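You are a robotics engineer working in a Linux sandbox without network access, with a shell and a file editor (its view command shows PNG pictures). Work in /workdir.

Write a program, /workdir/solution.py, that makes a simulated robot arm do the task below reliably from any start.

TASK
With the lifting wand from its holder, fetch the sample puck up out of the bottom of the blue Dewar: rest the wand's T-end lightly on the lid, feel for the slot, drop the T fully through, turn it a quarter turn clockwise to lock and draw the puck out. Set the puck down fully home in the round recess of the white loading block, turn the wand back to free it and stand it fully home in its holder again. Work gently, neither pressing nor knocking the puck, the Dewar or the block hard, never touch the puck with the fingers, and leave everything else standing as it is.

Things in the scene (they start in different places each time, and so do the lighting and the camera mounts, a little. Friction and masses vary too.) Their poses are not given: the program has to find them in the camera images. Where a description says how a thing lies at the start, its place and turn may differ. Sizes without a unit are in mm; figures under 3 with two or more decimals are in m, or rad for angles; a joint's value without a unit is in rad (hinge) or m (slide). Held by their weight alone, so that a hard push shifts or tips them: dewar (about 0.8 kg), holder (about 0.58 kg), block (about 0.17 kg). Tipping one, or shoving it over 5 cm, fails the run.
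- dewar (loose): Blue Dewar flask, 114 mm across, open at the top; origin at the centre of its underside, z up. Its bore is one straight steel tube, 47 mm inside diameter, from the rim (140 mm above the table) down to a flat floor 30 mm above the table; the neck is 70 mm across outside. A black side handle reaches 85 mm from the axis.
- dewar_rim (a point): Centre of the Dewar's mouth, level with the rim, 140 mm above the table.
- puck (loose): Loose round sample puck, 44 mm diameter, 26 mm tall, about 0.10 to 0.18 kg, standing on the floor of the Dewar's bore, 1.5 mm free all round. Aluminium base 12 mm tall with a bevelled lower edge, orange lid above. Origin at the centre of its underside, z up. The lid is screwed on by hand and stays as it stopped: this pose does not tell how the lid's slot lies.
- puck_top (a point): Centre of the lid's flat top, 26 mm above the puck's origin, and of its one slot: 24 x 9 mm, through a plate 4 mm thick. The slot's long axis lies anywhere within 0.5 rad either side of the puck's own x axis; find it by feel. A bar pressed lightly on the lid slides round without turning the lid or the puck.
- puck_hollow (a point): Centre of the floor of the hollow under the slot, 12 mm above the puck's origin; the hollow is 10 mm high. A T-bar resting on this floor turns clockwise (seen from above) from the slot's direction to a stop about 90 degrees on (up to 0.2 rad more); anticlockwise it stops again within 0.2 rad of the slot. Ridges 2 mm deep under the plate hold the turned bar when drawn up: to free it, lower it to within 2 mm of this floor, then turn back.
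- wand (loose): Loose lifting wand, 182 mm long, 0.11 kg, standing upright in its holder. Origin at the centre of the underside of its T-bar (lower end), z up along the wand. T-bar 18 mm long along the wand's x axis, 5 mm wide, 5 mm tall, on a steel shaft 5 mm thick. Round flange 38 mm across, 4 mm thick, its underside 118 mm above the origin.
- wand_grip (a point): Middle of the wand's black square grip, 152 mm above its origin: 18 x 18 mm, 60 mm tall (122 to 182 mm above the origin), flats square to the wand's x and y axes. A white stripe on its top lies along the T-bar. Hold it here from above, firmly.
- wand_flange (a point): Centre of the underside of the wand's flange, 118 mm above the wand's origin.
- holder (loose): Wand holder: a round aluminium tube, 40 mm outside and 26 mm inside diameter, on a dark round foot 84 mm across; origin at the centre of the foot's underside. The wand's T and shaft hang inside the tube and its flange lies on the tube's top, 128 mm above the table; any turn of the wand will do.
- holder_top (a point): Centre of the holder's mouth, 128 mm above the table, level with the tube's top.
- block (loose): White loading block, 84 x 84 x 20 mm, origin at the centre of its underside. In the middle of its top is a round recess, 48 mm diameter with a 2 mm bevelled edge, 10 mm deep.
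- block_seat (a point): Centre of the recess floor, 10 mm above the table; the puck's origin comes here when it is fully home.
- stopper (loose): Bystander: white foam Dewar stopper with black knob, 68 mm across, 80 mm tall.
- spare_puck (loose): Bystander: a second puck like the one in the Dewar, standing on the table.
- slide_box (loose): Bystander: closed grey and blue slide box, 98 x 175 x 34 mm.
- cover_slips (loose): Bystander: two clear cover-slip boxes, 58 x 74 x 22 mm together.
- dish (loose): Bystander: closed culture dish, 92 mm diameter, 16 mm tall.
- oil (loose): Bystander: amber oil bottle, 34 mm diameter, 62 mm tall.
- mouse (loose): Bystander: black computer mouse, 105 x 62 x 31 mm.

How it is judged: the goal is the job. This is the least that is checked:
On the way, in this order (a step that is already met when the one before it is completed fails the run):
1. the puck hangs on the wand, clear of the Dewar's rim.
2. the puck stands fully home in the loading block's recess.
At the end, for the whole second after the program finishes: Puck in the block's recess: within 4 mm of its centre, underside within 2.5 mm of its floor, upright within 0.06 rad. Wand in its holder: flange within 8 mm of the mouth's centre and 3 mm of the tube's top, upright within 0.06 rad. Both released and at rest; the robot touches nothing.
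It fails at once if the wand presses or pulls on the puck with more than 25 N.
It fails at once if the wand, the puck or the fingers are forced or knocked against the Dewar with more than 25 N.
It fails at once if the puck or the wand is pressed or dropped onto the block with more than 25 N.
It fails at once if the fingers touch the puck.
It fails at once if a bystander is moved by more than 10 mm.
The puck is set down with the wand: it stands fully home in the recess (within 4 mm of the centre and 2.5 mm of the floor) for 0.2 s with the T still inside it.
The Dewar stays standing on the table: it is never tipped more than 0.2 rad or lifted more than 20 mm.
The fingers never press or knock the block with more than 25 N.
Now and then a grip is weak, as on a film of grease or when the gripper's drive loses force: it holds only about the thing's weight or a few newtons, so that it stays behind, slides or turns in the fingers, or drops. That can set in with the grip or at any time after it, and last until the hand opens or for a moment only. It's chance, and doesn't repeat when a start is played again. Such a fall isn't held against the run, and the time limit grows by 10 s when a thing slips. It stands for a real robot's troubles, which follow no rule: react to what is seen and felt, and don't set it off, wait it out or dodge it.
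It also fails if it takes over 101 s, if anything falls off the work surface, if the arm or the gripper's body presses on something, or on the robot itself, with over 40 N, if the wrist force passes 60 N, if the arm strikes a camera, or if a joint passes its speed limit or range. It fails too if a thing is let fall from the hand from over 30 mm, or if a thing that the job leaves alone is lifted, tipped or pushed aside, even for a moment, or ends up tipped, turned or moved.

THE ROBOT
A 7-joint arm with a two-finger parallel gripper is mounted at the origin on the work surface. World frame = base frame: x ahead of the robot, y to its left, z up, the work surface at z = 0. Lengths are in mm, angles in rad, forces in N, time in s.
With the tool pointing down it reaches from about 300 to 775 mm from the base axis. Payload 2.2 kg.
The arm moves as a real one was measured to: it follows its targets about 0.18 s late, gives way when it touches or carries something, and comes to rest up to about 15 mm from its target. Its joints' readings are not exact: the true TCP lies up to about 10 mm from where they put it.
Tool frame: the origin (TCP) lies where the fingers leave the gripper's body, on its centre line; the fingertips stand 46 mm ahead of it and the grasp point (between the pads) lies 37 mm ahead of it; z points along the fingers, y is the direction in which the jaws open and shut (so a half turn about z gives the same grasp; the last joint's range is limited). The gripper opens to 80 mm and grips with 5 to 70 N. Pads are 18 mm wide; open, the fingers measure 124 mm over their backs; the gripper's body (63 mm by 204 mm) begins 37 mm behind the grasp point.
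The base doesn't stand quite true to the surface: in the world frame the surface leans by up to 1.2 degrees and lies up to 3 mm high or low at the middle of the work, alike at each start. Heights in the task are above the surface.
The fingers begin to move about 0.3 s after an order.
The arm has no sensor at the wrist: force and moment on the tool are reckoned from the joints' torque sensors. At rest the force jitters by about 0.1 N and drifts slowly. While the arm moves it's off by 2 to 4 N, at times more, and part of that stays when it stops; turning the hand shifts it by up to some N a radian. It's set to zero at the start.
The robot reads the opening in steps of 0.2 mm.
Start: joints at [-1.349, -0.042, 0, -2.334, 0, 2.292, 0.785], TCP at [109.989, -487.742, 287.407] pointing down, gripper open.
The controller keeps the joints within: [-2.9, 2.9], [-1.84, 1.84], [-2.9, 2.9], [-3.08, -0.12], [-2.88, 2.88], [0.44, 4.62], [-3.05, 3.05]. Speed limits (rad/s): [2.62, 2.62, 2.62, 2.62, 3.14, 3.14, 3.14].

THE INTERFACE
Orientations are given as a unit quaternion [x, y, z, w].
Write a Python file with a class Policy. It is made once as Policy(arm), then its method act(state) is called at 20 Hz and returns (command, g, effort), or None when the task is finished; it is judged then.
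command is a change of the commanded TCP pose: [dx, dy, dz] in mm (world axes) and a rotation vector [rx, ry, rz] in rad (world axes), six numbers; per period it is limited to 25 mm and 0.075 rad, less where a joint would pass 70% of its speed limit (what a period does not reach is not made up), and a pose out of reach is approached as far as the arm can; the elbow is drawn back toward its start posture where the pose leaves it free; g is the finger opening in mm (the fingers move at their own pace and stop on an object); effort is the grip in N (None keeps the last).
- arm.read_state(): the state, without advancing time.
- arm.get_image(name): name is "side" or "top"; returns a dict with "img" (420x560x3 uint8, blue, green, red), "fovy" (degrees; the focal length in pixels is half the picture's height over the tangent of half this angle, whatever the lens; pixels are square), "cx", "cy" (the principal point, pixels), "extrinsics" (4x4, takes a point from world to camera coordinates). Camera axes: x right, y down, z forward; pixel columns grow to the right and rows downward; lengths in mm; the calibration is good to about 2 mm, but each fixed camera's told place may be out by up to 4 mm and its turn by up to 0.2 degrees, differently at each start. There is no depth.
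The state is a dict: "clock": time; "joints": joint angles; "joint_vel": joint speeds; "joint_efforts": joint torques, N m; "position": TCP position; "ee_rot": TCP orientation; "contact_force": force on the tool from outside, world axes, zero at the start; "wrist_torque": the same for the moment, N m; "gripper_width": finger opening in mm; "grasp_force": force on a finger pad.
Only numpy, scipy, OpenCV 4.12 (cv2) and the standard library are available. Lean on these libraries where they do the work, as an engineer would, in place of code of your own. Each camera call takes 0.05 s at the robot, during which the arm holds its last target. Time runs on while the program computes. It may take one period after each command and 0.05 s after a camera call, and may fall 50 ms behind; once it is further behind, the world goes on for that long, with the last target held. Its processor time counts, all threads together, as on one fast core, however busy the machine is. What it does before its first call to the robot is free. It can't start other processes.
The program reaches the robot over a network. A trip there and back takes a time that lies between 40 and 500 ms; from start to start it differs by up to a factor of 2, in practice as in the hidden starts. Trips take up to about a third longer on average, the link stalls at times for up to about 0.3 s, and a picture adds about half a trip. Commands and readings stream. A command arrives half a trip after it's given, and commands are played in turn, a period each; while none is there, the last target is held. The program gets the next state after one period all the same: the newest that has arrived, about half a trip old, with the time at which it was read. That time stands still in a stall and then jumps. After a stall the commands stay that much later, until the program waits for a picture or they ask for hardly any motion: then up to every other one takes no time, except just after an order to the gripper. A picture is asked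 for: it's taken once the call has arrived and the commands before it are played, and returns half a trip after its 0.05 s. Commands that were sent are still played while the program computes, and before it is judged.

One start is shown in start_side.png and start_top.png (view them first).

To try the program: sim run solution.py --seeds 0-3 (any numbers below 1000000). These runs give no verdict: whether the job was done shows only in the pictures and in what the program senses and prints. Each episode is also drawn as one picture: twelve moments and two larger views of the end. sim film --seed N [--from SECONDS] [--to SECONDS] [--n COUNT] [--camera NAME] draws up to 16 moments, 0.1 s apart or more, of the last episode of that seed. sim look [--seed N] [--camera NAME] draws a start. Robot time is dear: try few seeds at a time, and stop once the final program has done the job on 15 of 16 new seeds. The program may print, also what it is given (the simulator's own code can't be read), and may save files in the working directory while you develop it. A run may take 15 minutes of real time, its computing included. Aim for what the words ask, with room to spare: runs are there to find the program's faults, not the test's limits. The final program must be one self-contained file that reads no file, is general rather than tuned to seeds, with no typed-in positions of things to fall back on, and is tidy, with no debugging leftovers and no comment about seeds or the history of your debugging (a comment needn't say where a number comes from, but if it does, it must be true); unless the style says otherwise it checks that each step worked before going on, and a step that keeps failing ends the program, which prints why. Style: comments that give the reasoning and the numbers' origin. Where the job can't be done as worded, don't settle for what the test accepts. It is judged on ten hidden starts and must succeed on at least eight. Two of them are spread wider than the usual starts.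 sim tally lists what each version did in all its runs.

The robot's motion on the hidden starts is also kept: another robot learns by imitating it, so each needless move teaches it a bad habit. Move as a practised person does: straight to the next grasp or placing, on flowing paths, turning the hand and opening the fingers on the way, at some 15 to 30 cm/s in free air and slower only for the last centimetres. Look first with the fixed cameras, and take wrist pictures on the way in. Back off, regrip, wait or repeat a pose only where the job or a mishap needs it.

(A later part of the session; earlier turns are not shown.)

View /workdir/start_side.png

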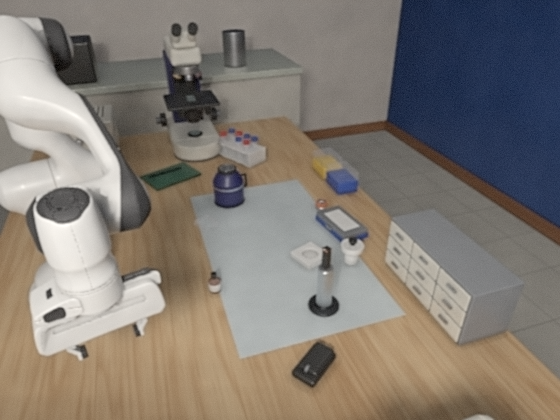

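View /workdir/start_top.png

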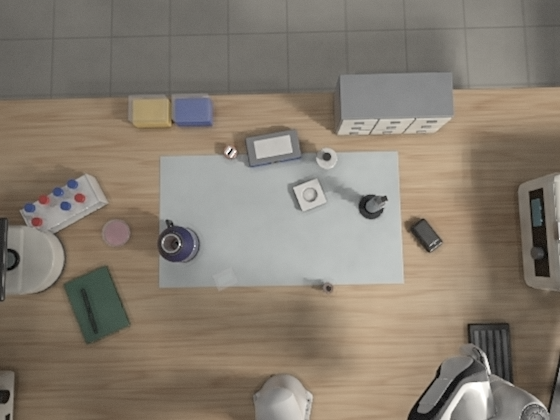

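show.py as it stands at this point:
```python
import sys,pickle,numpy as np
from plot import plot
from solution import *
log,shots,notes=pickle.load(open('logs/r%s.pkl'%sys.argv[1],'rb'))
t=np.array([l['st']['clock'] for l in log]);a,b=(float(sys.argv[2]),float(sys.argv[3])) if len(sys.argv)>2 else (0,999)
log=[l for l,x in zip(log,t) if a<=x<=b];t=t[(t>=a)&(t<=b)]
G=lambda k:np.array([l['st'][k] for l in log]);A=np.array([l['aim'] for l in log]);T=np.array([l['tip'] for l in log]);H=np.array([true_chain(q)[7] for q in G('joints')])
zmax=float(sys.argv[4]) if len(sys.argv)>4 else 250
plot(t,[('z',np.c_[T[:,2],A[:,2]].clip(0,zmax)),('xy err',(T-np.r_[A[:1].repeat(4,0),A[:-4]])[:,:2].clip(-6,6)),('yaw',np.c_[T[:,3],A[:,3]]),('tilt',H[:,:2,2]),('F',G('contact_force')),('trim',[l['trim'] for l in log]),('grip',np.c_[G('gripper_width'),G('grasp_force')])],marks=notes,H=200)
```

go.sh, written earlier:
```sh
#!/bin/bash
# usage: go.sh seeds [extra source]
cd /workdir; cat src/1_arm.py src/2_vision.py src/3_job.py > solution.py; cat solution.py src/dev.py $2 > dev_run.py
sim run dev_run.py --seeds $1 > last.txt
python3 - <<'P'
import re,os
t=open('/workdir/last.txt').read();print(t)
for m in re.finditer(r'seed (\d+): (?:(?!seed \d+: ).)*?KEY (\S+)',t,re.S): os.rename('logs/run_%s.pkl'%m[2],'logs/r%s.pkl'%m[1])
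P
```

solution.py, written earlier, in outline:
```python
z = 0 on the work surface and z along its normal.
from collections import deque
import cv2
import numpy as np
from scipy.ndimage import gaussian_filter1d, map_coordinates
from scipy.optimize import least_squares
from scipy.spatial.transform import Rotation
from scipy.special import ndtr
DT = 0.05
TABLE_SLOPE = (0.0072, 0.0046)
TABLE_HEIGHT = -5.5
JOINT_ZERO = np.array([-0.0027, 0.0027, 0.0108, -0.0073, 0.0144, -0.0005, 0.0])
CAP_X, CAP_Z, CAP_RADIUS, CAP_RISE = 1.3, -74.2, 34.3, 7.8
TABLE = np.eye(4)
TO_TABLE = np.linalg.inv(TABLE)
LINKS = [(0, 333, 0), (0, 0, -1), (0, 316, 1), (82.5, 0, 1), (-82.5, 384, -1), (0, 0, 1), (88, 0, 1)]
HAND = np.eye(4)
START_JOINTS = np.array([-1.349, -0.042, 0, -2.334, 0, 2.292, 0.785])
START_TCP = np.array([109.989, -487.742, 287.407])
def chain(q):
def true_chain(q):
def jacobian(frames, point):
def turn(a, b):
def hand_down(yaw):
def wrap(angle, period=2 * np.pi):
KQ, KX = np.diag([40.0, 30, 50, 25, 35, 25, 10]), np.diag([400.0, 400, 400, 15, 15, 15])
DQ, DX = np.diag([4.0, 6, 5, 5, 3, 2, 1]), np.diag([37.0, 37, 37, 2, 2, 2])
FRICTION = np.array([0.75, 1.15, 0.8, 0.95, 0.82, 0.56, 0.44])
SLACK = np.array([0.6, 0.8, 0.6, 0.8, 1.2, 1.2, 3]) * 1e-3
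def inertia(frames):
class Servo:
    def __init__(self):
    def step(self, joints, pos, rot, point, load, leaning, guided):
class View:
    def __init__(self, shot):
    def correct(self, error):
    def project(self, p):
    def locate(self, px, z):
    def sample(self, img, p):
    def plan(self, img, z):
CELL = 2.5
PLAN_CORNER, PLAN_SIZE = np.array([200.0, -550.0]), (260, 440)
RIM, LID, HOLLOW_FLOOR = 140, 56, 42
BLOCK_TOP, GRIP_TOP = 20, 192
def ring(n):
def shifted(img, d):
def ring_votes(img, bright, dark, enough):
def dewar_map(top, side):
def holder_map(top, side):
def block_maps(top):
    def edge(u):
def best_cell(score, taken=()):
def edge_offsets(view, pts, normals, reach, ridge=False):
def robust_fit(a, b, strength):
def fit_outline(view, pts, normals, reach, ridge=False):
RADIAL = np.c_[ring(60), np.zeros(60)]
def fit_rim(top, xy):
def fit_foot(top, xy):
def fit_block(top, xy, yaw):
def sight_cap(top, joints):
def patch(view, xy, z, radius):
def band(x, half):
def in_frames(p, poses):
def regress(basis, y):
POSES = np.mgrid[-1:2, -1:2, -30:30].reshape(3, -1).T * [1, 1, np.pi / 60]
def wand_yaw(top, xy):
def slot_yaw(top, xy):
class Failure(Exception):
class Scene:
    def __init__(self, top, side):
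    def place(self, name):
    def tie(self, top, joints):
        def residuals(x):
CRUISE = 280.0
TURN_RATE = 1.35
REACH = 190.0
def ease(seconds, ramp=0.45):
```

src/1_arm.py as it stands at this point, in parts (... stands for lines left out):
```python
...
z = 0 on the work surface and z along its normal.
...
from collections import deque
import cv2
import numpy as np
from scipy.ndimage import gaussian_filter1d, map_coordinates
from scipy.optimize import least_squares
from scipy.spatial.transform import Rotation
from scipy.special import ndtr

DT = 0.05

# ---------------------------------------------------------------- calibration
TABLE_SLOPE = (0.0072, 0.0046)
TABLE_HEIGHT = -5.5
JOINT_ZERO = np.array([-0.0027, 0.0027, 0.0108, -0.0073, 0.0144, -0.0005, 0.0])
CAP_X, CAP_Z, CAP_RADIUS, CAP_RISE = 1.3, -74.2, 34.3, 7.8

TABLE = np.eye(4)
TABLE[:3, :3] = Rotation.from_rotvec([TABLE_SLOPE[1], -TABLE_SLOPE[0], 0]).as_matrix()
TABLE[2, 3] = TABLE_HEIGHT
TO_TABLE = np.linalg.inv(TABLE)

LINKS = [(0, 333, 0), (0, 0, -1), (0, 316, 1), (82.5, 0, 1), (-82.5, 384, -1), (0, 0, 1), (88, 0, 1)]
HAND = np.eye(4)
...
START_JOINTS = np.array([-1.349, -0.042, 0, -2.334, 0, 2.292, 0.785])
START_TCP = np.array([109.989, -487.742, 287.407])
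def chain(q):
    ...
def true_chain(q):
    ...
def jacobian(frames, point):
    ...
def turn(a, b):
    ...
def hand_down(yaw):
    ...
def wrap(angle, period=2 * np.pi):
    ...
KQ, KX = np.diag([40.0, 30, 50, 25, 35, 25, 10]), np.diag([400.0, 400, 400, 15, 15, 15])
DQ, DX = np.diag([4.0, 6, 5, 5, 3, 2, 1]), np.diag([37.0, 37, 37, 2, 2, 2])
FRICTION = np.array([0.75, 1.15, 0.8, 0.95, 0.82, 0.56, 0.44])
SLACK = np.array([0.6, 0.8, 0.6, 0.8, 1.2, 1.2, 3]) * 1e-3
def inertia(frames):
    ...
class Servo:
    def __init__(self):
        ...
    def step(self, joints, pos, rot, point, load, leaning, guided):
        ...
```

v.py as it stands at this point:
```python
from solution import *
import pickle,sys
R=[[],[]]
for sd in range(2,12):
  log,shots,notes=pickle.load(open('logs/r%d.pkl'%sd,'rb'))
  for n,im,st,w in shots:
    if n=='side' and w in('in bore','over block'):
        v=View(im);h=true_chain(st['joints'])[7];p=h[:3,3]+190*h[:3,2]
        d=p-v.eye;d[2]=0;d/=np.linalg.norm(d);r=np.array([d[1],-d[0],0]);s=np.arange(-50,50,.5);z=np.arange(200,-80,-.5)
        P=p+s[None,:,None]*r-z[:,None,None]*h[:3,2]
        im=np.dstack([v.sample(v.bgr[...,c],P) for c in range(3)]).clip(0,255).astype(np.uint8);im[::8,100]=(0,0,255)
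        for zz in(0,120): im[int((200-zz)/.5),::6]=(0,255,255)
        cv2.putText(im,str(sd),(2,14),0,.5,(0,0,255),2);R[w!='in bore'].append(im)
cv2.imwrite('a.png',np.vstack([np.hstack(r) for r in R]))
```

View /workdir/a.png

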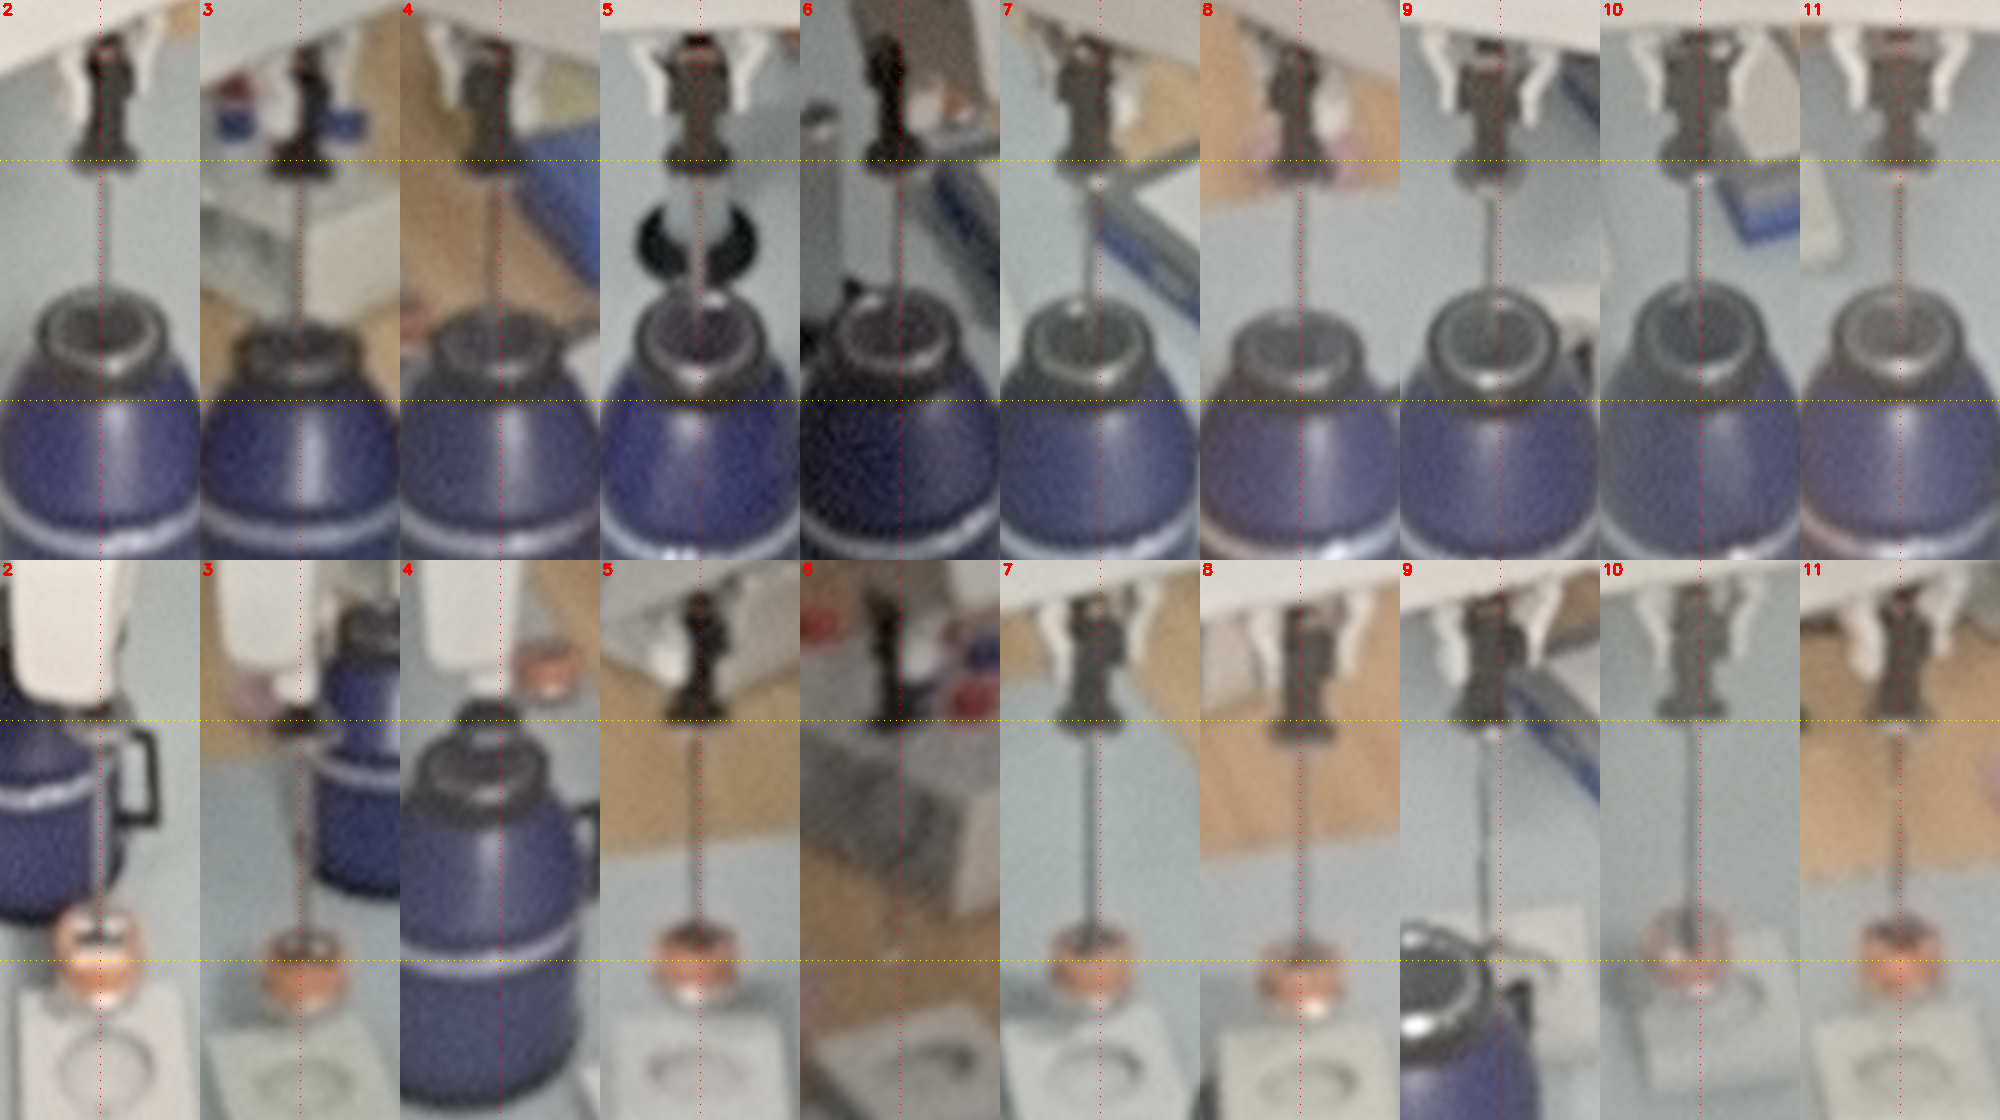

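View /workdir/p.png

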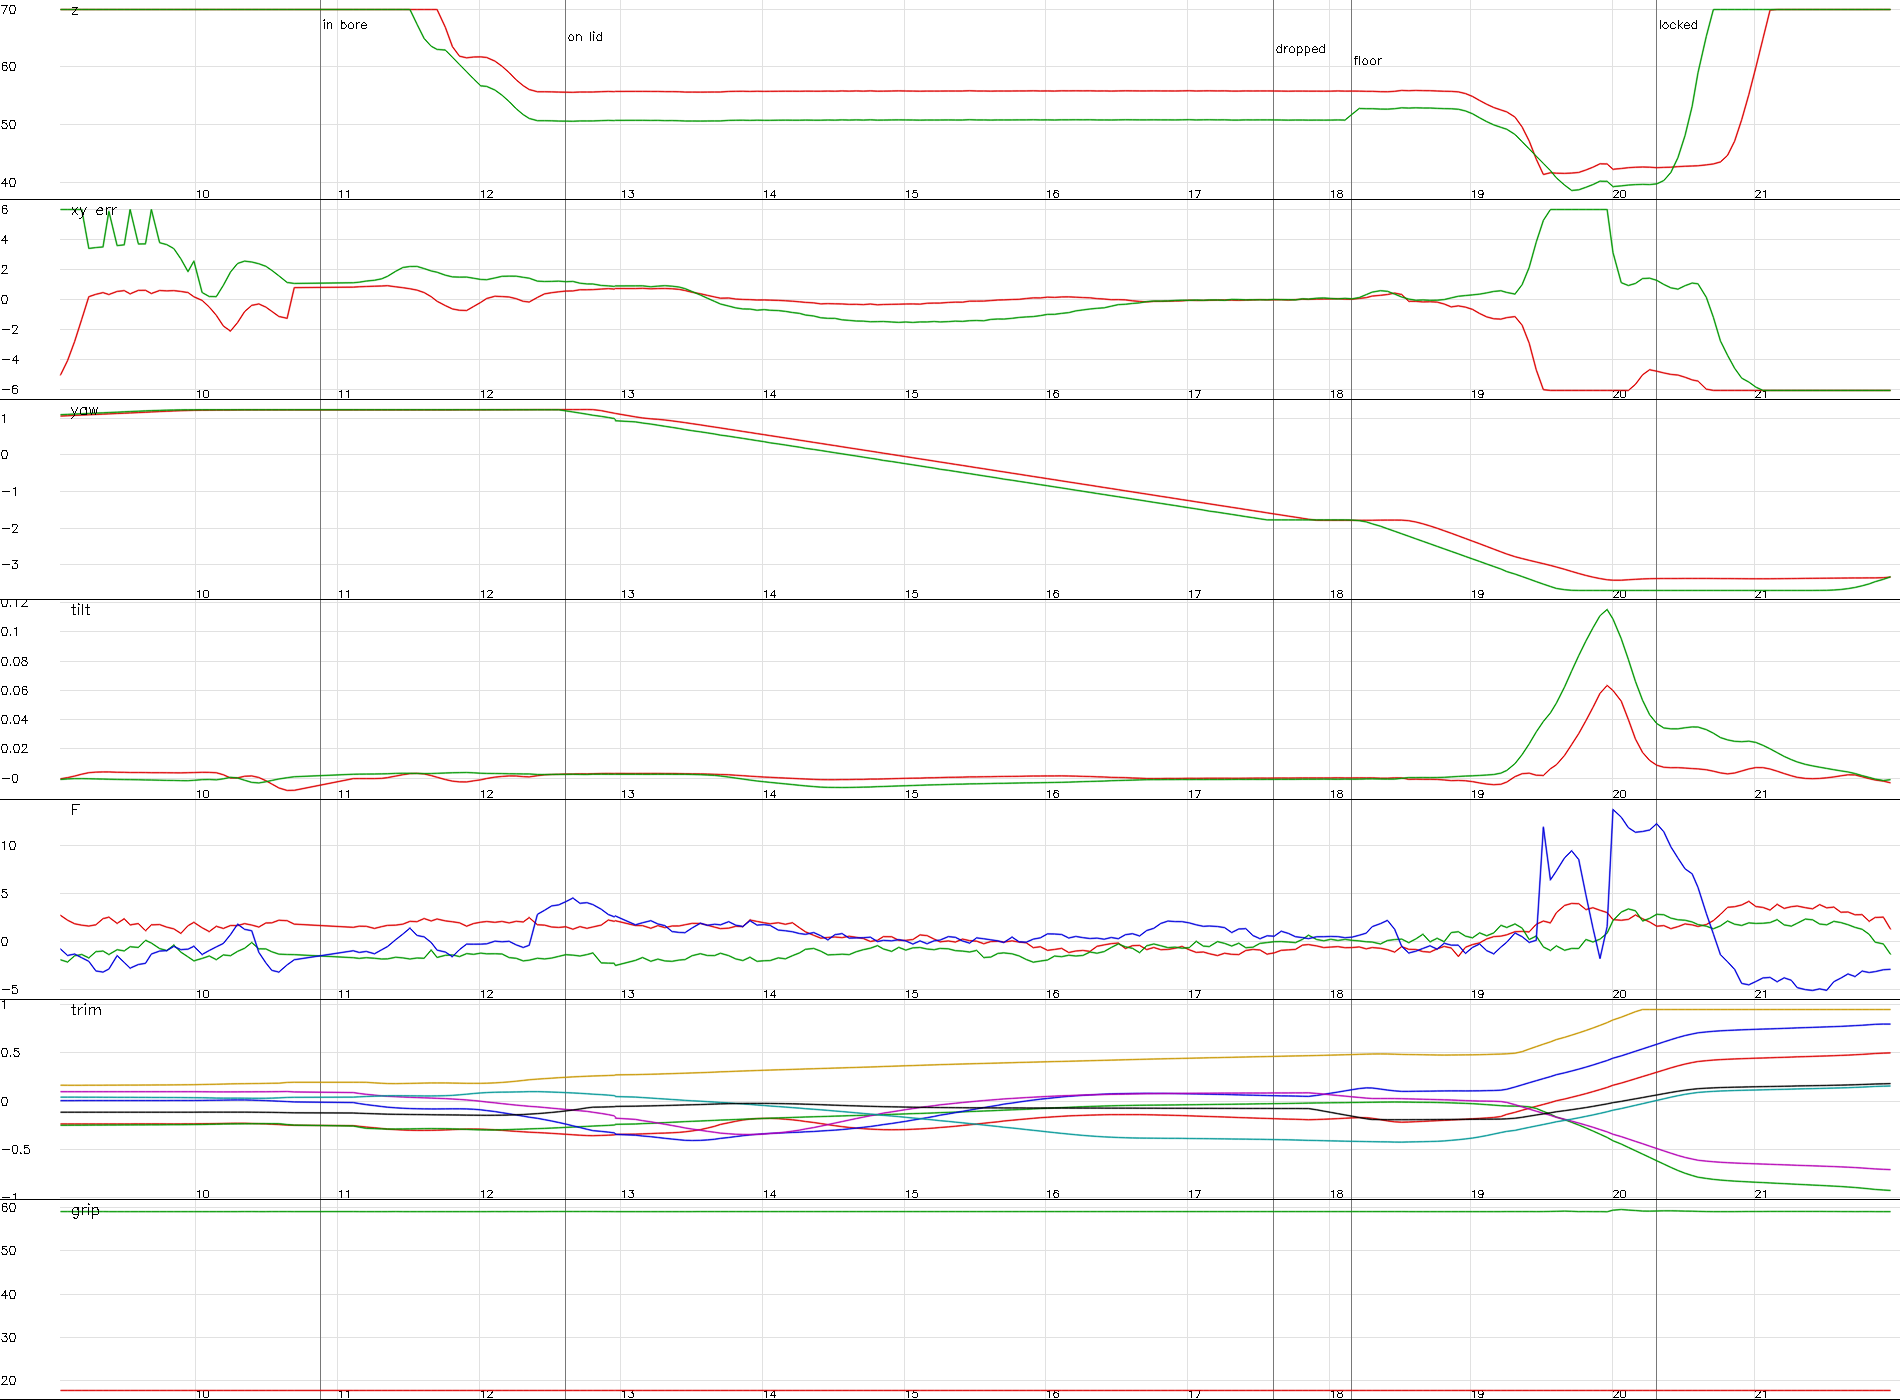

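```bash
cd /workdir; cat > c4.py <<'E'
from solution import *
import solution as S,pickle,sys
np.set_printoptions(precision=4,suppress=True,linewidth=220)
def lateral(v,p):
    d=p-v.eye;d[2]=0;d/=np.linalg.norm(d);return np.array([d[1],-d[0],0])
def sil(v,xy,zs,rad):
    out=[]
    r=lateral(v,np.r_[xy,0]);s=np.arange(-rad-12,rad+12,.1)
    P=np.r_[xy,0]+s[None,:,None]*r+np.array(zs)[:,None,None]*np.array([0,0,1.])
    g=gaussian_filter1d(v.sample(v.light,P),10,axis=1,order=1);n=len(s)
    a=s[30:200][g[:,30:200].argmin(1)];b=s[n-200:n-30][g[:,n-200:n-30].argmax(1)]
    ok=np.abs(b-a-2*rad)<2.5
    if ok.sum()<3: return None
    z=np.mean(np.array(zs)[ok]);return z,v.project(np.r_[xy,z]+r*np.median(((a+b)/2)[ok]))
def shaft(v,bg,q,zs):
    h=true_chain(q)[7];p=h[:3,3]+190*h[:3,2];r=lateral(v,p);s=np.arange(-16,16,.1);df=v.light-bg.light;o=[]
    for z0 in zs:
        P=p+s[None,:,None]*r-np.arange(z0,z0+18.)[:,None,None]*h[:3,2]
        g=gaussian_filter1d(v.sample(df,P).mean(0),22,order=2)*22**2/v.sample(bg.light,P).mean();j=g[70:-70].argmax()+70
        if g[j]>.07: o.append((q,z0+9,v.project(p+s[j]*r-(z0+9)*h[:3,2])))
    return o
runs=[]
for name in ['cal1']+['r%s'%s for s in sys.argv[1:]]:
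    log,shots,notes=pickle.load(open('logs/%s.pkl'%name,'rb'));top,side=View(shots[0][1]),View(shots[1][1]);sc=Scene(top,side)
    bad=name in('r4','r6','r9','r10');R=dict(name=name,top=top,side=side,marks=sc.marks,caps=[],sh=[],sil=[],touch=[])
    at=lambda w:[l['st']['joints'] for l in log if l['st']['clock']>=[t for t,x in notes if x==w][0]][0]
    R['qg']=at('gripped')
    if name!='cal1' and not bad:
        R['touch']=[(at('locked'),0,42),(at('unlocked'),2,22)]
    for n,im,st,w in shots[2:]:
        if n=='top':
            if np.abs(st['joint_vel']).max()<.1:
                v=View(im);c,px,sh=sight_cap(v,st['joints'])
                if sh>.6: R['caps'].append((st['joints'],px))
        elif w in('cal','in bore') or (not bad and w in('over block','free')):
            R['sh']+=shaft(View(im),side,st['joints'],{'cal':(10,28,46,64,82),'in bore':(64,82),'over block':(32,50,68,86),'free':(14,32,50,68,86)}[w])
    for k,nm,zs,rad in((0,'dewar',np.arange(15,45,3),57),(1,'holder',np.arange(-1,9,1.5),42)):
        o=sil(side,sc.place(nm),zs,rad)
        if o: R['sil'].append((k,*o))
    print(name,len(R['caps']),len(R['sh']),len(R['sil']));runs.append(R)
for f,idx in(('sysid',0),('tour',0)):
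    ims=pickle.load(open('logs/%s.pkl'%f,'rb'))[1][1:];cp=[(m[0]['joints'],sight_cap(View(m[1]),m[0]['joints'])[1]) for m in ims]
    if f=='sysid': runs[0]['caps']+=cp
    else: [r for r in runs if r['name']=='r8'][0]['caps']+=cp
pickle.dump(runs,open('bundle.pkl','wb'))
E
cat > c5.py <<'E'
from solution import *
import pickle
from scipy.linalg import block_diag
np.set_printoptions(precision=4,suppress=True,linewidth=220)
runs=pickle.load(open('bundle.pkl','rb'))
# globals: 6 joint zeros, cap x y z, table sx sy h, top f cx cy, side f cx, foot height
g0=np.r_[np.zeros(6),1.3,0,-73,.0072,.0046,-5.5,np.zeros(5),4];gs=np.r_[[.012]*6,3,.3,5,.001,.001,1.5,.003,.5,.5,.003,.7,2];NG=len(g0)
ls=np.r_[[1.6]*3,[.0015]*3,[1.6]*3,[.0015]*3,[30]*6,5,.15,5,.004,.0015];NL=len(ls)
def parts(g,l,R):
    T=np.eye(4);T[:3,:3]=Rotation.from_rotvec([g[10],-g[9],0]).as_matrix();T[2,3]=g[11];Ti=np.linalg.inv(T);dz=np.r_[g[:6],0]
    def cam(v,d,f,c):
        E=v.told@TO_TABLE@T;r=Rotation.from_rotvec(d[3:]).as_matrix()
        def p(P): x=r@(E[:3,:3]@P+E[:3,3]-d[:3]);return x[:2]/x[2]*v.f*(1+f)+v.c+c
        return p
    top,side=cam(R['top'],l[:6],g[12],g[13:15]),cam(R['side'],l[6:12],g[15],[g[16],0])
    names=list(R['marks']);xy=[R['top'].locate(*R['marks'][n])+l[12+2*i:14+2*i] for i,n in enumerate(names)]
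    o=np.concatenate([top(np.r_[xy[i],R['marks'][n][1] if i!=1 else g[17]])-R['marks'][n][0] for i,n in enumerate(names)])
    def cap(q): f=(Ti@chain(np.r_[q[:6],0]+dz))[6];return f[:3,3]+f[:3,:3]@g[6:9]
    c=np.array([top(cap(q))-px for q,px in R['caps']]).ravel()
    def wand(q,z): h=(Ti@chain(q+dz))[7];return h[:3,3]+h[:3,:3]@[l[18]+l[21]*(152-z),l[19]+l[22]*(152-z),190+l[20]-z]
    def off(a,b,px): a,b=side(a),side(b);e,t=a-px,b-a;return (e[0]*t[1]-e[1]*t[0])/np.linalg.norm(t)
    s=np.array([off(wand(q,z),wand(q,z+1),px) for q,z,px in R['sh']])
    k=np.array([off(np.r_[xy[i],z],np.r_[xy[i],z+1],px) for i,z,px in R['sil']])
    h=(Ti@chain(R['qg']+dz))[7];p=wand(R['qg'],118);d=p-np.r_[xy[1],128]
    gr=np.r_[d@h[:3,0],d[2],(p-wand(R['qg'],0))[:2]@h[:2,0]/118*100]
    t=np.array([wand(q,0)[2]-z+.2 for q,i,z in R['touch']])
    return o,c,s,k,gr,t,d@h[:3,1]
def res1(g,l,R):
    o,c,s,k,gr,t,_=parts(g,l,R);return np.r_[o/.12,c/.15,s/.2,k/.15,gr/[.2,.2,.15],t/.3,l/ls]
def split(x): return g0+x[:NG]*gs,x[NG:].reshape(-1,NL)*ls
def res(x):
    g,L=split(x);return np.concatenate([res1(g,l,R) for l,R in zip(L,runs)]+[x[:NG]])
x=np.zeros(NG+NL*len(runs));x[:6]=JOINT_ZERO[:6]/.012;g,L=split(x);n=[len(res1(g,l,R)) for l,R in zip(L,runs)]
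sp=np.block([[np.ones((sum(n),NG)),block_diag(*[np.ones((k,NL)) for k in n])],[np.eye(NG),np.zeros((NG,NL*len(runs)))]])
F=least_squares(res,x,jac_sparsity=sp,loss='soft_l1',f_scale=1.5,max_nfev=40,tr_options=dict(atol=1e-10,btol=1e-10));g,L=split(F.x);J=F.jac.toarray()
print(g,np.sqrt(np.diag(np.linalg.inv(J.T@J)))[:NG]*gs,sep='\n')
for l,R in zip(L,runs):
    o,c,s,k,gr,t,dy=parts(g,l,R);print(R['name'],'cap',np.abs(c).max().round(2),'shaft',np.median(np.abs(s)).round(2),k.round(2),gr.round(2),t.round(2),'jaw',dy.round(2),'inhand',l[18:].round(3),l[:3].round(1))
E
python3 c4.py 2 3 4 5 6 7 8 9 10 11; time python3 c5.py
```

```text
cal1 11 34 2
r2 3 10 0
r3 3 7 1
r4 2 2 2
r5 4 11 1
r6 3 2 1
r7 3 10 1
r8 4 7 2
r9 2 2 2
r10 2 2 1
r11 4 7 1
[ -0.002    0.0042   0.0099  -0.0057   0.0137  -0.0033   0.2899  -0.0233 -73.6721   0.007    0.0041  -6.8992  -0.0014   0.0037   0.271   -0.0019  -0.4491  -0.6543]
[0.0008 0.0009 0.0008 0.0012 0.0015 0.002  0.5236 0.2745 0.7363 0.0008 0.0003 1.1683 0.0012 0.255  0.2802 0.0014 0.2883 2.5438]
cal1 cap 0.35 shaft 0.06 [ 0.13 -0.14] [-0.01  0.   -0.04] [] jaw -0.5 inhand [-1.821  0.009  1.806  0.     0.   ] [ 4.3 -1.9 -0.5]
r2 cap 0.31 shaft 0.26 [] [ 0.15 -0.06 -0.  ] [0.06 0.08] jaw -1.44 inhand [ 2.378 -0.149  0.868  0.003 -0.002] [2.4 4.6 0.7]
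r3 cap 0.15 shaft 0.47 [-0.06] [-0.08  0.03  0.01] [-0.01 -0.05] jaw 0.73 inhand [-1.653  0.183  0.832 -0.001  0.002] [-1.4  0.3  1.8]
r4 cap 0.06 shaft 0.16 [ 0.12 -0.05] [-0.03  0.    0.03] [] jaw -0.96 inhand [ 0.47  -0.021  0.917  0.002 -0.   ] [ 0.1 -1.4 -2.4]
r5 cap 0.27 shaft 0.07 [0.01] [ 0.01 -0.02  0.02] [-0.02  0.07] jaw -0.92 inhand [-0.695  0.044  0.967  0.002  0.   ] [ 0.8 -0.2 -1.2]
r6 cap 0.23 shaft 0.09 [-0.07] [0.03 0.   0.02] [] jaw -0.19 inhand [0.592 0.012 1.137 0.002 0.   ] [-0.2 -0.4  0.4]
r7 cap 0.2 shaft 0.04 [0.02] [-0.04 -0.11  0.02] [0.08 0.16] jaw -0.58 inhand [ 0.13  -0.089  1.175  0.001 -0.001] [-0.4 -1.8 -0. ]
r8 cap 0.37 shaft 0.08 [-0.15  0.02] [ 0.02 -0.12  0.02] [0.04 0.25] jaw -1.63 inhand [ 1.332 -0.068  1.445  0.002 -0.001] [-0.8  0.4  1.6]
r9 cap 0.08 shaft 0.15 [0.07 0.03] [-0.02  0.    0.03] [] jaw -0.97 inhand [-0.813 -0.045  0.952  0.002 -0.   ] [ 1.   4.9 -1.1]
r10 cap 0.06 shaft 0.07 [0.01] [0.   0.   0.03] [] jaw -0.53 inhand [-0.389 -0.01   1.075  0.002 -0.   ] [-0.2  0.5 -0.3]
r11 cap 0.3 shaft 0.05 [-0.02] [ 0.   -0.    0.02] [-0.04  0.05] jaw -1.08 inhand [-0.208  0.04   0.526  0.001  0.   ] [-0.  -2.2  1.8]

real	0m16.769s
user	0m17.056s
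sys	0m0.195s
```

```bash
cd /workdir; sed -i 's/^JOINT_ZERO = .*/JOINT_ZERO = np.array([-0.002, 0.0042, 0.0099, -0.0057, 0.0137, -0.0033, 0.0])/; s/= 1.3, -74.2, 34.3/= 0.3, -73.7, 34.3/; s/^TABLE_SLOPE = .*/TABLE_SLOPE = (0.007, 0.0041)/; s/^TABLE_HEIGHT = .*/TABLE_HEIGHT = -6.4/' src/1_arm.py
cat > src/touch.py <<'E'
Dev = Policy
class Policy(Dev):
    def job(self):
        self.scene = scene = Scene(self.picture("top"), self.picture("side"))
        yield from self.take_wand()
        c = scene.place('dewar'); b = np.arctan2(c[1], c[0]) + np.pi / 4
        along = wrap(scene.wand_yaw - self.aim[3], np.pi / 2) if 0 else scene.wand_yaw - self.aim[3]
        yield from self.arc([*c, 70, b + 1.5], 136, 152)
        yield from self.wait(.4); self.note('tie'); self.tie_camera(); self.picture('side'); c = scene.place('dewar')
        for k in range(3):
            yaw = b + 1.5 - k * np.pi / 2; u = np.array([np.cos(yaw + along), np.sin(yaw + along)]); ends = []
            if k: yield from self.glide([*c, 70, yaw])
            for sg in (1, -1):
                yield from self.glide([*(c + sg * 10 * u), 70, yaw], 50, .3)
                f0 = self.state['contact_force'][:2] @ u
                yield from self.glide([*(c + sg * 18.5 * u), 70, yaw], 12, .2)
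                yield from self.wait(.45)
                ends.append((self.tip[:2] - c) @ u); self.note('touch %d' % sg)
            print('PROBE', np.round(u, 2), np.round(ends, 2), 'centre %.2f' % np.mean(ends), 'along %.2f' % along)
E
./go.sh 3,16,4,10,19 src/touch.py | grep -E "seed|PROBE|peaks|scene|gripped|rror"; for s in 3 16 4 10 19; do cp logs/r$s.pkl logs/t$s.pkl; done; python3 show.py 16 7 40
```

View /workdir/p.png

```text
seed 3: ran (26.33 s, 0.24 s of it while the program computed)
  peaks (forces smoothed over 0.04 s; joint_speed as a share of its limit): {'wrist_N': 2.9, 'joint_speed': 0.44}
      5.5 gripped      tip-aim [ 0.13  0.31  0.07 -0.  ] z 10.1 w 17.6 gf 60
    PROBE [0.38 0.92] [ 16.15 -14.25] centre 0.95 along -1.57
    PROBE [ 0.92 -0.38] [ 14.25 -15.5 ] centre -0.63 along -1.57
    PROBE [-0.38 -0.92] [ 13.68 -16.39] centre -1.36 along -1.57
    scene [array([551.9, 274.8]), array([ 682.2, -224.2]), array([448.6,  57.4])] [0.93 0.95 0.71 1.   0.83 0.77] 0.2617993877991494 0.20943951023931953 [-5.443e-01  6.430e-02  6.047e-01  1.000e-04  4.000e-04  1.100e-03]
seed 16: ran (27.63 s, 0.24 s of it while the program computed)
  peaks (forces smoothed over 0.04 s; joint_speed as a share of its limit): {'wrist_N': 3.18, 'joint_speed': 0.46}
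      6.4 gripped      tip-aim [-0.11 -0.35 -0.2  -0.  ] z 9.8 w 17.6 gf 60
    PROBE [1.   0.04] [ 18.11 -17.55] centre 0.28 along -1.57
    PROBE [ 0.04 -1.  ] [ 18.94 -17.8 ] centre 0.57 along -1.57
    PROBE [-1.   -0.04] [ 18.   -17.99] centre 0.01 along -1.57
    scene [array([ 399.3, -316.1]), array([546.4, 258.8]), array([631.8, 101.8])] [0.88 0.98 0.62 0.95 0.85 0.98] -1.308996938995747 -0.6283185307179586 [-1.4407e+00 -1.3130e+00 -7.4850e-01 -1.0000e-03  1.3000e-03  3.0000e-04]
seed 4: ran (27.06 s, 0.23 s of it while the program computed)
  peaks (forces smoothed over 0.04 s; joint_speed as a share of its limit): {'wrist_N': 3.0, 'joint_speed': 0.52}
      6.6 gripped      tip-aim [ 0.19  0.19 -0.22 -0.  ] z 9.8 w 17.6 gf 60
    PROBE [-0.64  0.77] [ 15.29 -14.58] centre 0.36 along 0.00
    PROBE [0.77 0.64] [ 16.79 -13.86] centre 1.46 along 0.00
    PROBE [ 0.64 -0.77] [ 15.94 -14.68] centre 0.63 along 0.00
    scene [array([716.8, -16.8]), array([507.1, 330.2]), array([ 692.8, -165. ])] [0.85 0.93 0.7  1.   0.83 1.  ] 0.20943951023931953 0.20943951023931953 [ 1.7540e-01 -1.1536e+00 -3.1099e+00 -1.1000e-03  4.0000e-04  6.0000e-04]
seed 10: ran (27.98 s, 0.24 s of it while the program computed)
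  peaks (forces smoothed over 0.04 s; joint_speed as a share of its limit): {'wrist_N': 3.26, 'joint_speed': 0.44}
      6.6 gripped      tip-aim [ 0.69  0.42 -0.05 -0.  ] z 9.9 w 17.9 gf 59
    PROBE [0.97 0.26] [ 15.91 -14.92] centre 0.50 along -1.57
    PROBE [ 0.26 -0.97] [ 15.81 -14.74] centre 0.53 along -1.57
    PROBE [-0.97 -0.26] [ 14.6  -15.58] centre -0.49 along -1.57
    scene [array([ 580.7, -281.9]), array([525.2, 356.3]), array([576. , -31.5])] [0.83 0.94 0.56 0.95 0.8  0.98] -0.7330382858376183 -0.7330382858376183 [-3.2030e-01  1.4810e-01 -1.9639e+00  1.0000e-04  5.0000e-04  1.8000e-03]
seed 19: ran (26.69 s, 0.23 s of it while the program computed)
  peaks (forces smoothed over 0.04 s; joint_speed as a share of its limit): {'wrist_N': 3.17, 'joint_speed': 0.45}
      5.0 gripped      tip-aim [ 0.21 -0.13  0.2  -0.  ] z 10.2 w 17.6 gf 60
    PROBE [-0.22 -0.98] [ 14.23 -16.  ] centre -0.88 along 1.57
    PROBE [-0.98  0.22] [ 14.78 -15.32] centre -0.27 along 1.57
    PROBE [0.22 0.98] [ 16.27 -14.32] centre 0.98 along 1.57
    scene [array([408.2, 303.8]), array([ 528.1, -352.5]), array([546.8,  87.1])] [0.9  0.92 0.71 1.   0.8  0.95] 1.4660765716752366 -0.7853981633974483 [ 2.0791e+00  8.8470e-01 -2.1614e+00  8.0000e-04 -2.0000e-03 -1.1000e-03]
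seed 3 drawn, picture: /workdir/pics/film_44_3.png
seed 4 drawn, picture: /workdir/pics/film_44_4.png
seed 10 drawn, picture: /workdir/pics/film_44_10.png
seed 16 drawn, picture: /workdir/pics/film_44_16.png
seed 19 drawn, picture: /workdir/pics/film_44_19.png
```

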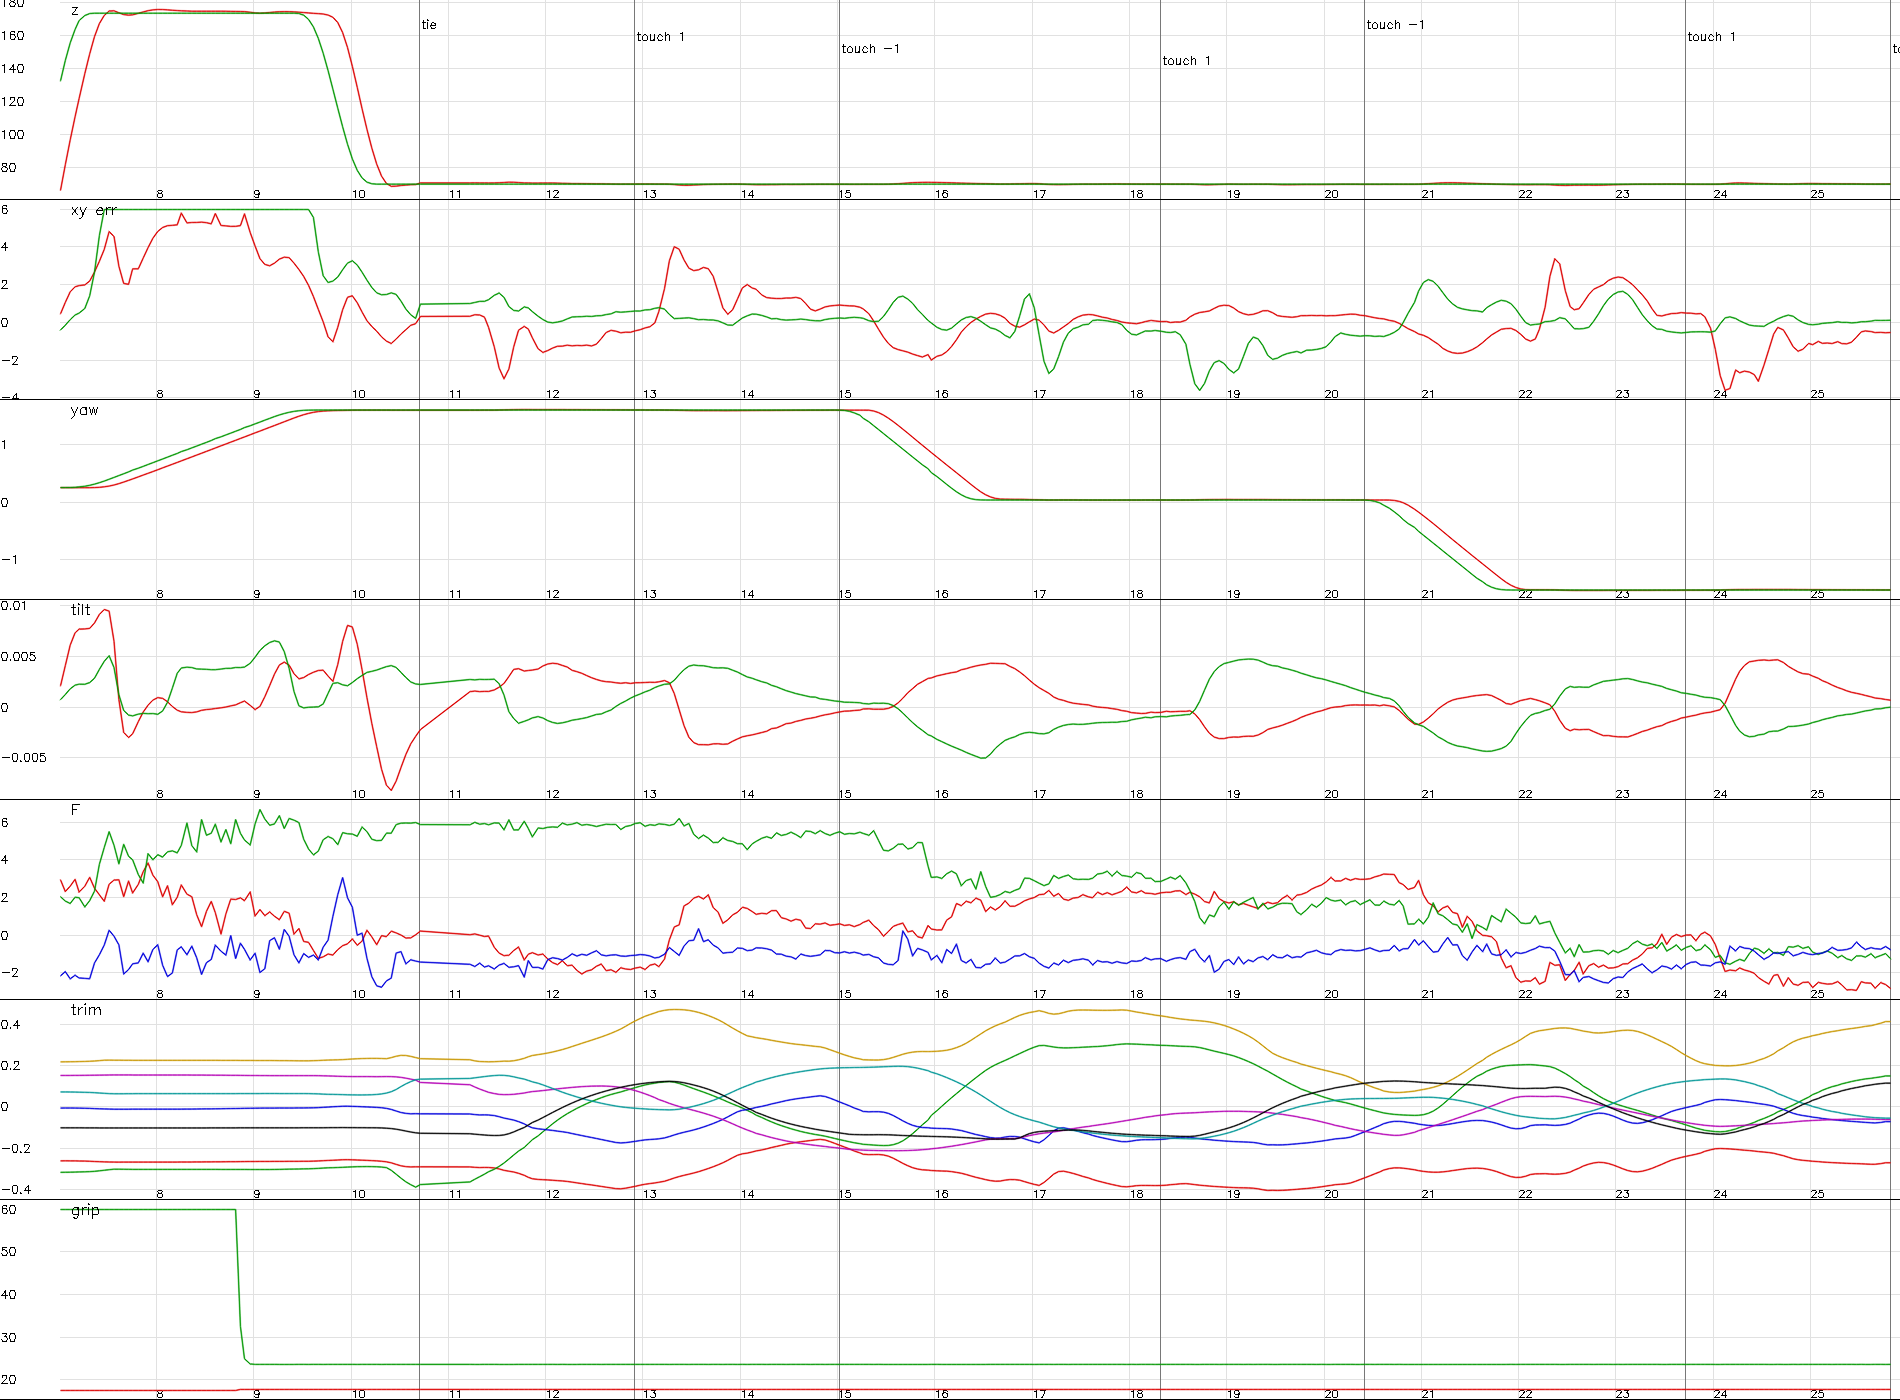

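```bash
cd /workdir; python3 - <<'E'
s=open('c4.py').read()
s=s.replace("['r%s'%s for s in sys.argv[1:]]","sys.argv[1:]").replace("if name!='cal1' and not bad:","R['probe']=[]\n    if name[0]=='t':\n        tt=[t for t,x in notes if x.startswith('touch')];qs=[[l['st']['joints'] for l in log if l['st']['clock']>=t][0] for t in tt];R['probe']=list(zip(qs[::2],qs[1::2]))\n    if name[0]=='r' and not bad:").replace("w in('cal','in bore')","w in('cal','in bore','tie')").replace("{'cal'","{'tie':(84,),'cal'")
open('c4.py','w').write(s)
s=open('c5.py').read()
s=s.replace("    return o,c,s,k,gr,t,","    for a,b in R['probe']:\n        a,b=wand(a,2)[:2],wand(b,2)[:2];t=np.r_[t,((a+b)/2-xy[0])@(a-b)/np.linalg.norm(a-b)*1.5]\n    return o,c,s,k,gr,t,")
s=s.replace("gs=np.r_[[.012]*6,3,.3,5,.001,.001,1.5,.003,.5,.5,.003,.7,2]","gs=np.r_[[.012]*6,3,1e-3,5,.001,.001,1.5,1e-6,1e-3,1e-3,.003,.7,3]")
open('c5.py','w').write(s)
E
python3 c4.py r2 r5 r6 r7 r8 r9 r11 t3 t4 t10 t19 >/dev/null; python3 c5.py
cat > v.py <<'E'
from solution import *
import pickle,sys
R=[]
log,shots,notes=pickle.load(open('logs/t16.pkl','rb'))
for n,im,st,w in shots[2:]:
    if n=='side':
        v=View(im);h=true_chain(st['joints'])[7];p=h[:3,3]+190*h[:3,2]
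        d=p-v.eye;d[2]=0;d/=np.linalg.norm(d);r=np.array([d[1],-d[0],0]);s=np.arange(-50,50,.4);z=np.arange(200,0,-.4)
        P=p+s[None,:,None]*r-z[:,None,None]*h[:3,2]
        im=np.dstack([v.sample(v.bgr[...,c],P) for c in range(3)]).clip(0,255).astype(np.uint8);im[::8,125]=(0,0,255);im[200,::6]=(0,255,255);R.append(im)
cv2.imwrite('a.png',np.hstack(R))
for l in log[160:172]: print(l['st']['clock'],l['st']['grasp_force'],l['st']['gripper_width'])
E
python3 v.py
```

View /workdir/a.png

```text
[ -0.0009   0.0045   0.0094  -0.006    0.0122  -0.0034   0.0835   0.     -73.1503   0.0069   0.0041  -7.3024  -0.       0.       0.       0.      -0.3955   1.2049]
[0.0008 0.0009 0.0007 0.0011 0.0008 0.0019 0.4941 0.001  0.6025 0.0008 0.0003 1.0645 0.     0.001  0.001  0.0014 0.2714 2.2495]
cal1 cap 0.34 shaft 0.06 [ 0.19 -0.12] [-0.04  0.   -0.02] [] jaw -0.44 inhand [-1.868  0.005  2.02   0.001  0.   ] [ 3.  -1.9 -0.8]
r2 cap 0.42 shaft 0.29 [-0.28] [ 0.16 -0.08  0.01] [0.09 0.09] jaw 1.29 inhand [ 2.171 -0.118  1.064  0.004 -0.002] [2.8 1.9 0.4]
r5 cap 0.3 shaft 0.05 [0.] [-0.04 -0.03  0.05] [0.01 0.07] jaw -0.14 inhand [-1.54   0.066  1.166  0.003  0.001] [-0.  -0.9 -1.3]
r6 cap 0.21 shaft 0.1 [-0.08] [0.04 0.   0.02] [] jaw -0.14 inhand [0.092 0.014 1.328 0.001 0.   ] [-0.6 -0.6  0.3]
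r7 cap 0.17 shaft 0.04 [0.06] [-0.06 -0.11  0.03] [0.11 0.14] jaw -0.84 inhand [-0.063 -0.085  1.375  0.001 -0.001] [-0.7 -1.9 -0.1]
r8 cap 0.37 shaft 0.09 [-0.13  0.  ] [ 0.02 -0.13  0.03] [0.08 0.21] jaw -0.85 inhand [ 0.971 -0.051  1.657  0.003 -0.   ] [-1.1  0.1  1.4]
r9 cap 0.07 shaft 0.16 [0.07 0.06] [-0.02  0.    0.05] [] jaw -0.66 inhand [-1.313 -0.055  1.097  0.004 -0.   ] [ 0.6  4.9 -1.1]
r11 cap 0.27 shaft 0.05 [0.] [-0.01 -0.03  0.04] [-0.    0.08] jaw -0.33 inhand [0.185 0.037 0.722 0.002 0.   ] [-0.5 -2.2  1.7]
t3 cap 0.12 shaft nan [0.] [-0.    0.    0.02] [ 0.01 -0.02 -0.12] jaw 0.71 inhand [-0.816  0.046  0.685  0.001  0.001] [0.3 0.7 0.7]
t4 cap 0.51 shaft 0.32 [0.11 0.01] [-0.1   0.    0.09] [0.1  0.03 0.1 ] jaw -1.14 inhand [-0.418 -0.021  0.421 -0.    -0.   ] [-0.6 -2.2 -1.2]
t10 cap 0.17 shaft 0.08 [-0.06] [-0.02  0.    0.01] [ 0.03  0.05 -0.05] jaw -1.93 inhand [-0.262 -0.001  0.578  0.001 -0.   ] [-0.4 -0.1  0.7]
t19 cap 0.17 shaft 0.06 [-0.02] [-0.01  0.    0.01] [ 0.04 -0.08  0.05] jaw 0.06 inhand [0.097 0.004 0.837 0.001 0.   ] [ 1.7  1.2 -1.6]
8.8583 32.6103401184082 17.862
8.9 25.031677186489105 17.862
8.9583 23.830232620239258 17.862
9.0083 23.73855471611023 17.862
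9.0583 23.726731538772583 17.862
9.1083 23.725334107875824 17.862
9.1583 23.725432455539703 17.862
9.2083 23.72533768415451 17.862
9.2583 23.724826276302338 17.862
9.3083 23.72450977563858 17.862
9.3583 23.724726140499115 17.862
9.4083 23.724605441093445 17.862
numpy/_core/fromnumeric.py:3860: RuntimeWarning: Mean of empty slice.
  return _methods._mean(a, axis=axis, dtype=dtype,
numpy/_core/_methods.py:144: RuntimeWarning: invalid value encountered in scalar divide
  ret = ret.dtype.type(ret / rcount)
```

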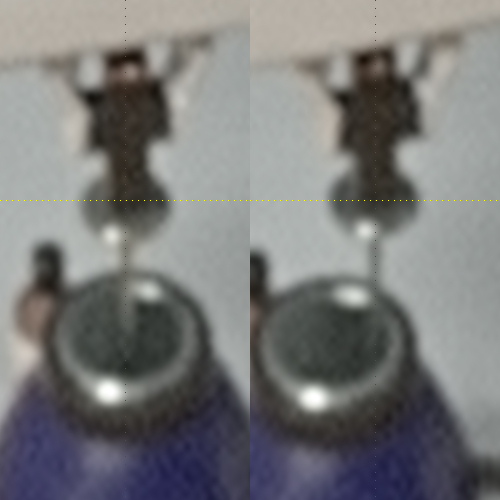

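```bash
cd /workdir; cat > v.py <<'E'
from solution import *
import pickle
for sd in (2,7,8,11):
    log,shots,notes=pickle.load(open('logs/r%d.pkl'%sd,'rb'));sc=Scene(View(shots[0][1]),View(shots[1][1]));top=View(shots[-2][1]);b=sc.place('block')
    p,y=patch(top,b,36,14);P=np.mgrid[-3:3.1:.5,-3:3.1:.5,-1.57:1.57:.03].reshape(3,-1).T;a,c=in_frames(p,P);m=band(a,11.5)*band(c,4)
    k,e=regress(np.stack([m,1+0*m],-1),np.log(y+10));e[k[:,0]>0]=9;best=P[e.argmin()]
    at=lambda w:[l for l in log if l['st']['clock']>=[t for t,x in notes if x==w][0]][0]
    off=sc.wand_yaw-at('gripped')['tip'][3];off=np.round(off/(np.pi/2))*np.pi/2
    print(sd,best.round(2),'slot - T at release %.2f'%wrap(best[2]-at('free')['tip'][3]-off,np.pi),' seen slot - T at drop %.2f, floor %.2f'%tuple(wrap(sc.slot_yaw-at(w)['tip'][3]-off,np.pi) for w in('dropped','floor')))
import glob
for f in sorted(glob.glob('logs/[rt]*[0-9].pkl')):
    log,_,_=pickle.load(open(f,'rb'));g=np.array([l['st']['grasp_force'] for l in log]);k=np.where(g>50)[0];print(f,g[k[0]:k[-1]-2].min().round(1),end='; ')
E
python3 v.py
```

```text
2 [-2.   -0.5  -0.37] slot - T at release 0.08  seen slot - T at drop 0.08, floor 0.20
7 [ 1.5  -0.5   0.23] slot - T at release 0.02  seen slot - T at drop -0.41, floor -0.30
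8 [-0.5  -2.    0.26] slot - T at release 0.01  seen slot - T at drop -0.38, floor -0.24
11 [ 0.5 -1.5 -1. ] slot - T at release 0.01  seen slot - T at drop -0.04, floor 0.08
logs/r1.pkl 60.0; logs/r10.pkl 58.5; logs/r11.pkl 59.6; logs/r16.pkl 60.0; logs/r19.pkl 50.8; logs/r2.pkl 59.6; logs/r3.pkl 51.5; logs/r4.pkl 60.0; logs/r5.pkl 59.8; logs/r6.pkl 59.4; logs/r7.pkl 60.0; logs/r8.pkl 60.0; logs/r9.pkl 57.0; logs/t10.pkl 58.5; logs/t16.pkl 60.0; logs/t19.pkl 50.8; logs/t3.pkl 51.5; logs/t4.pkl 60.0;
```

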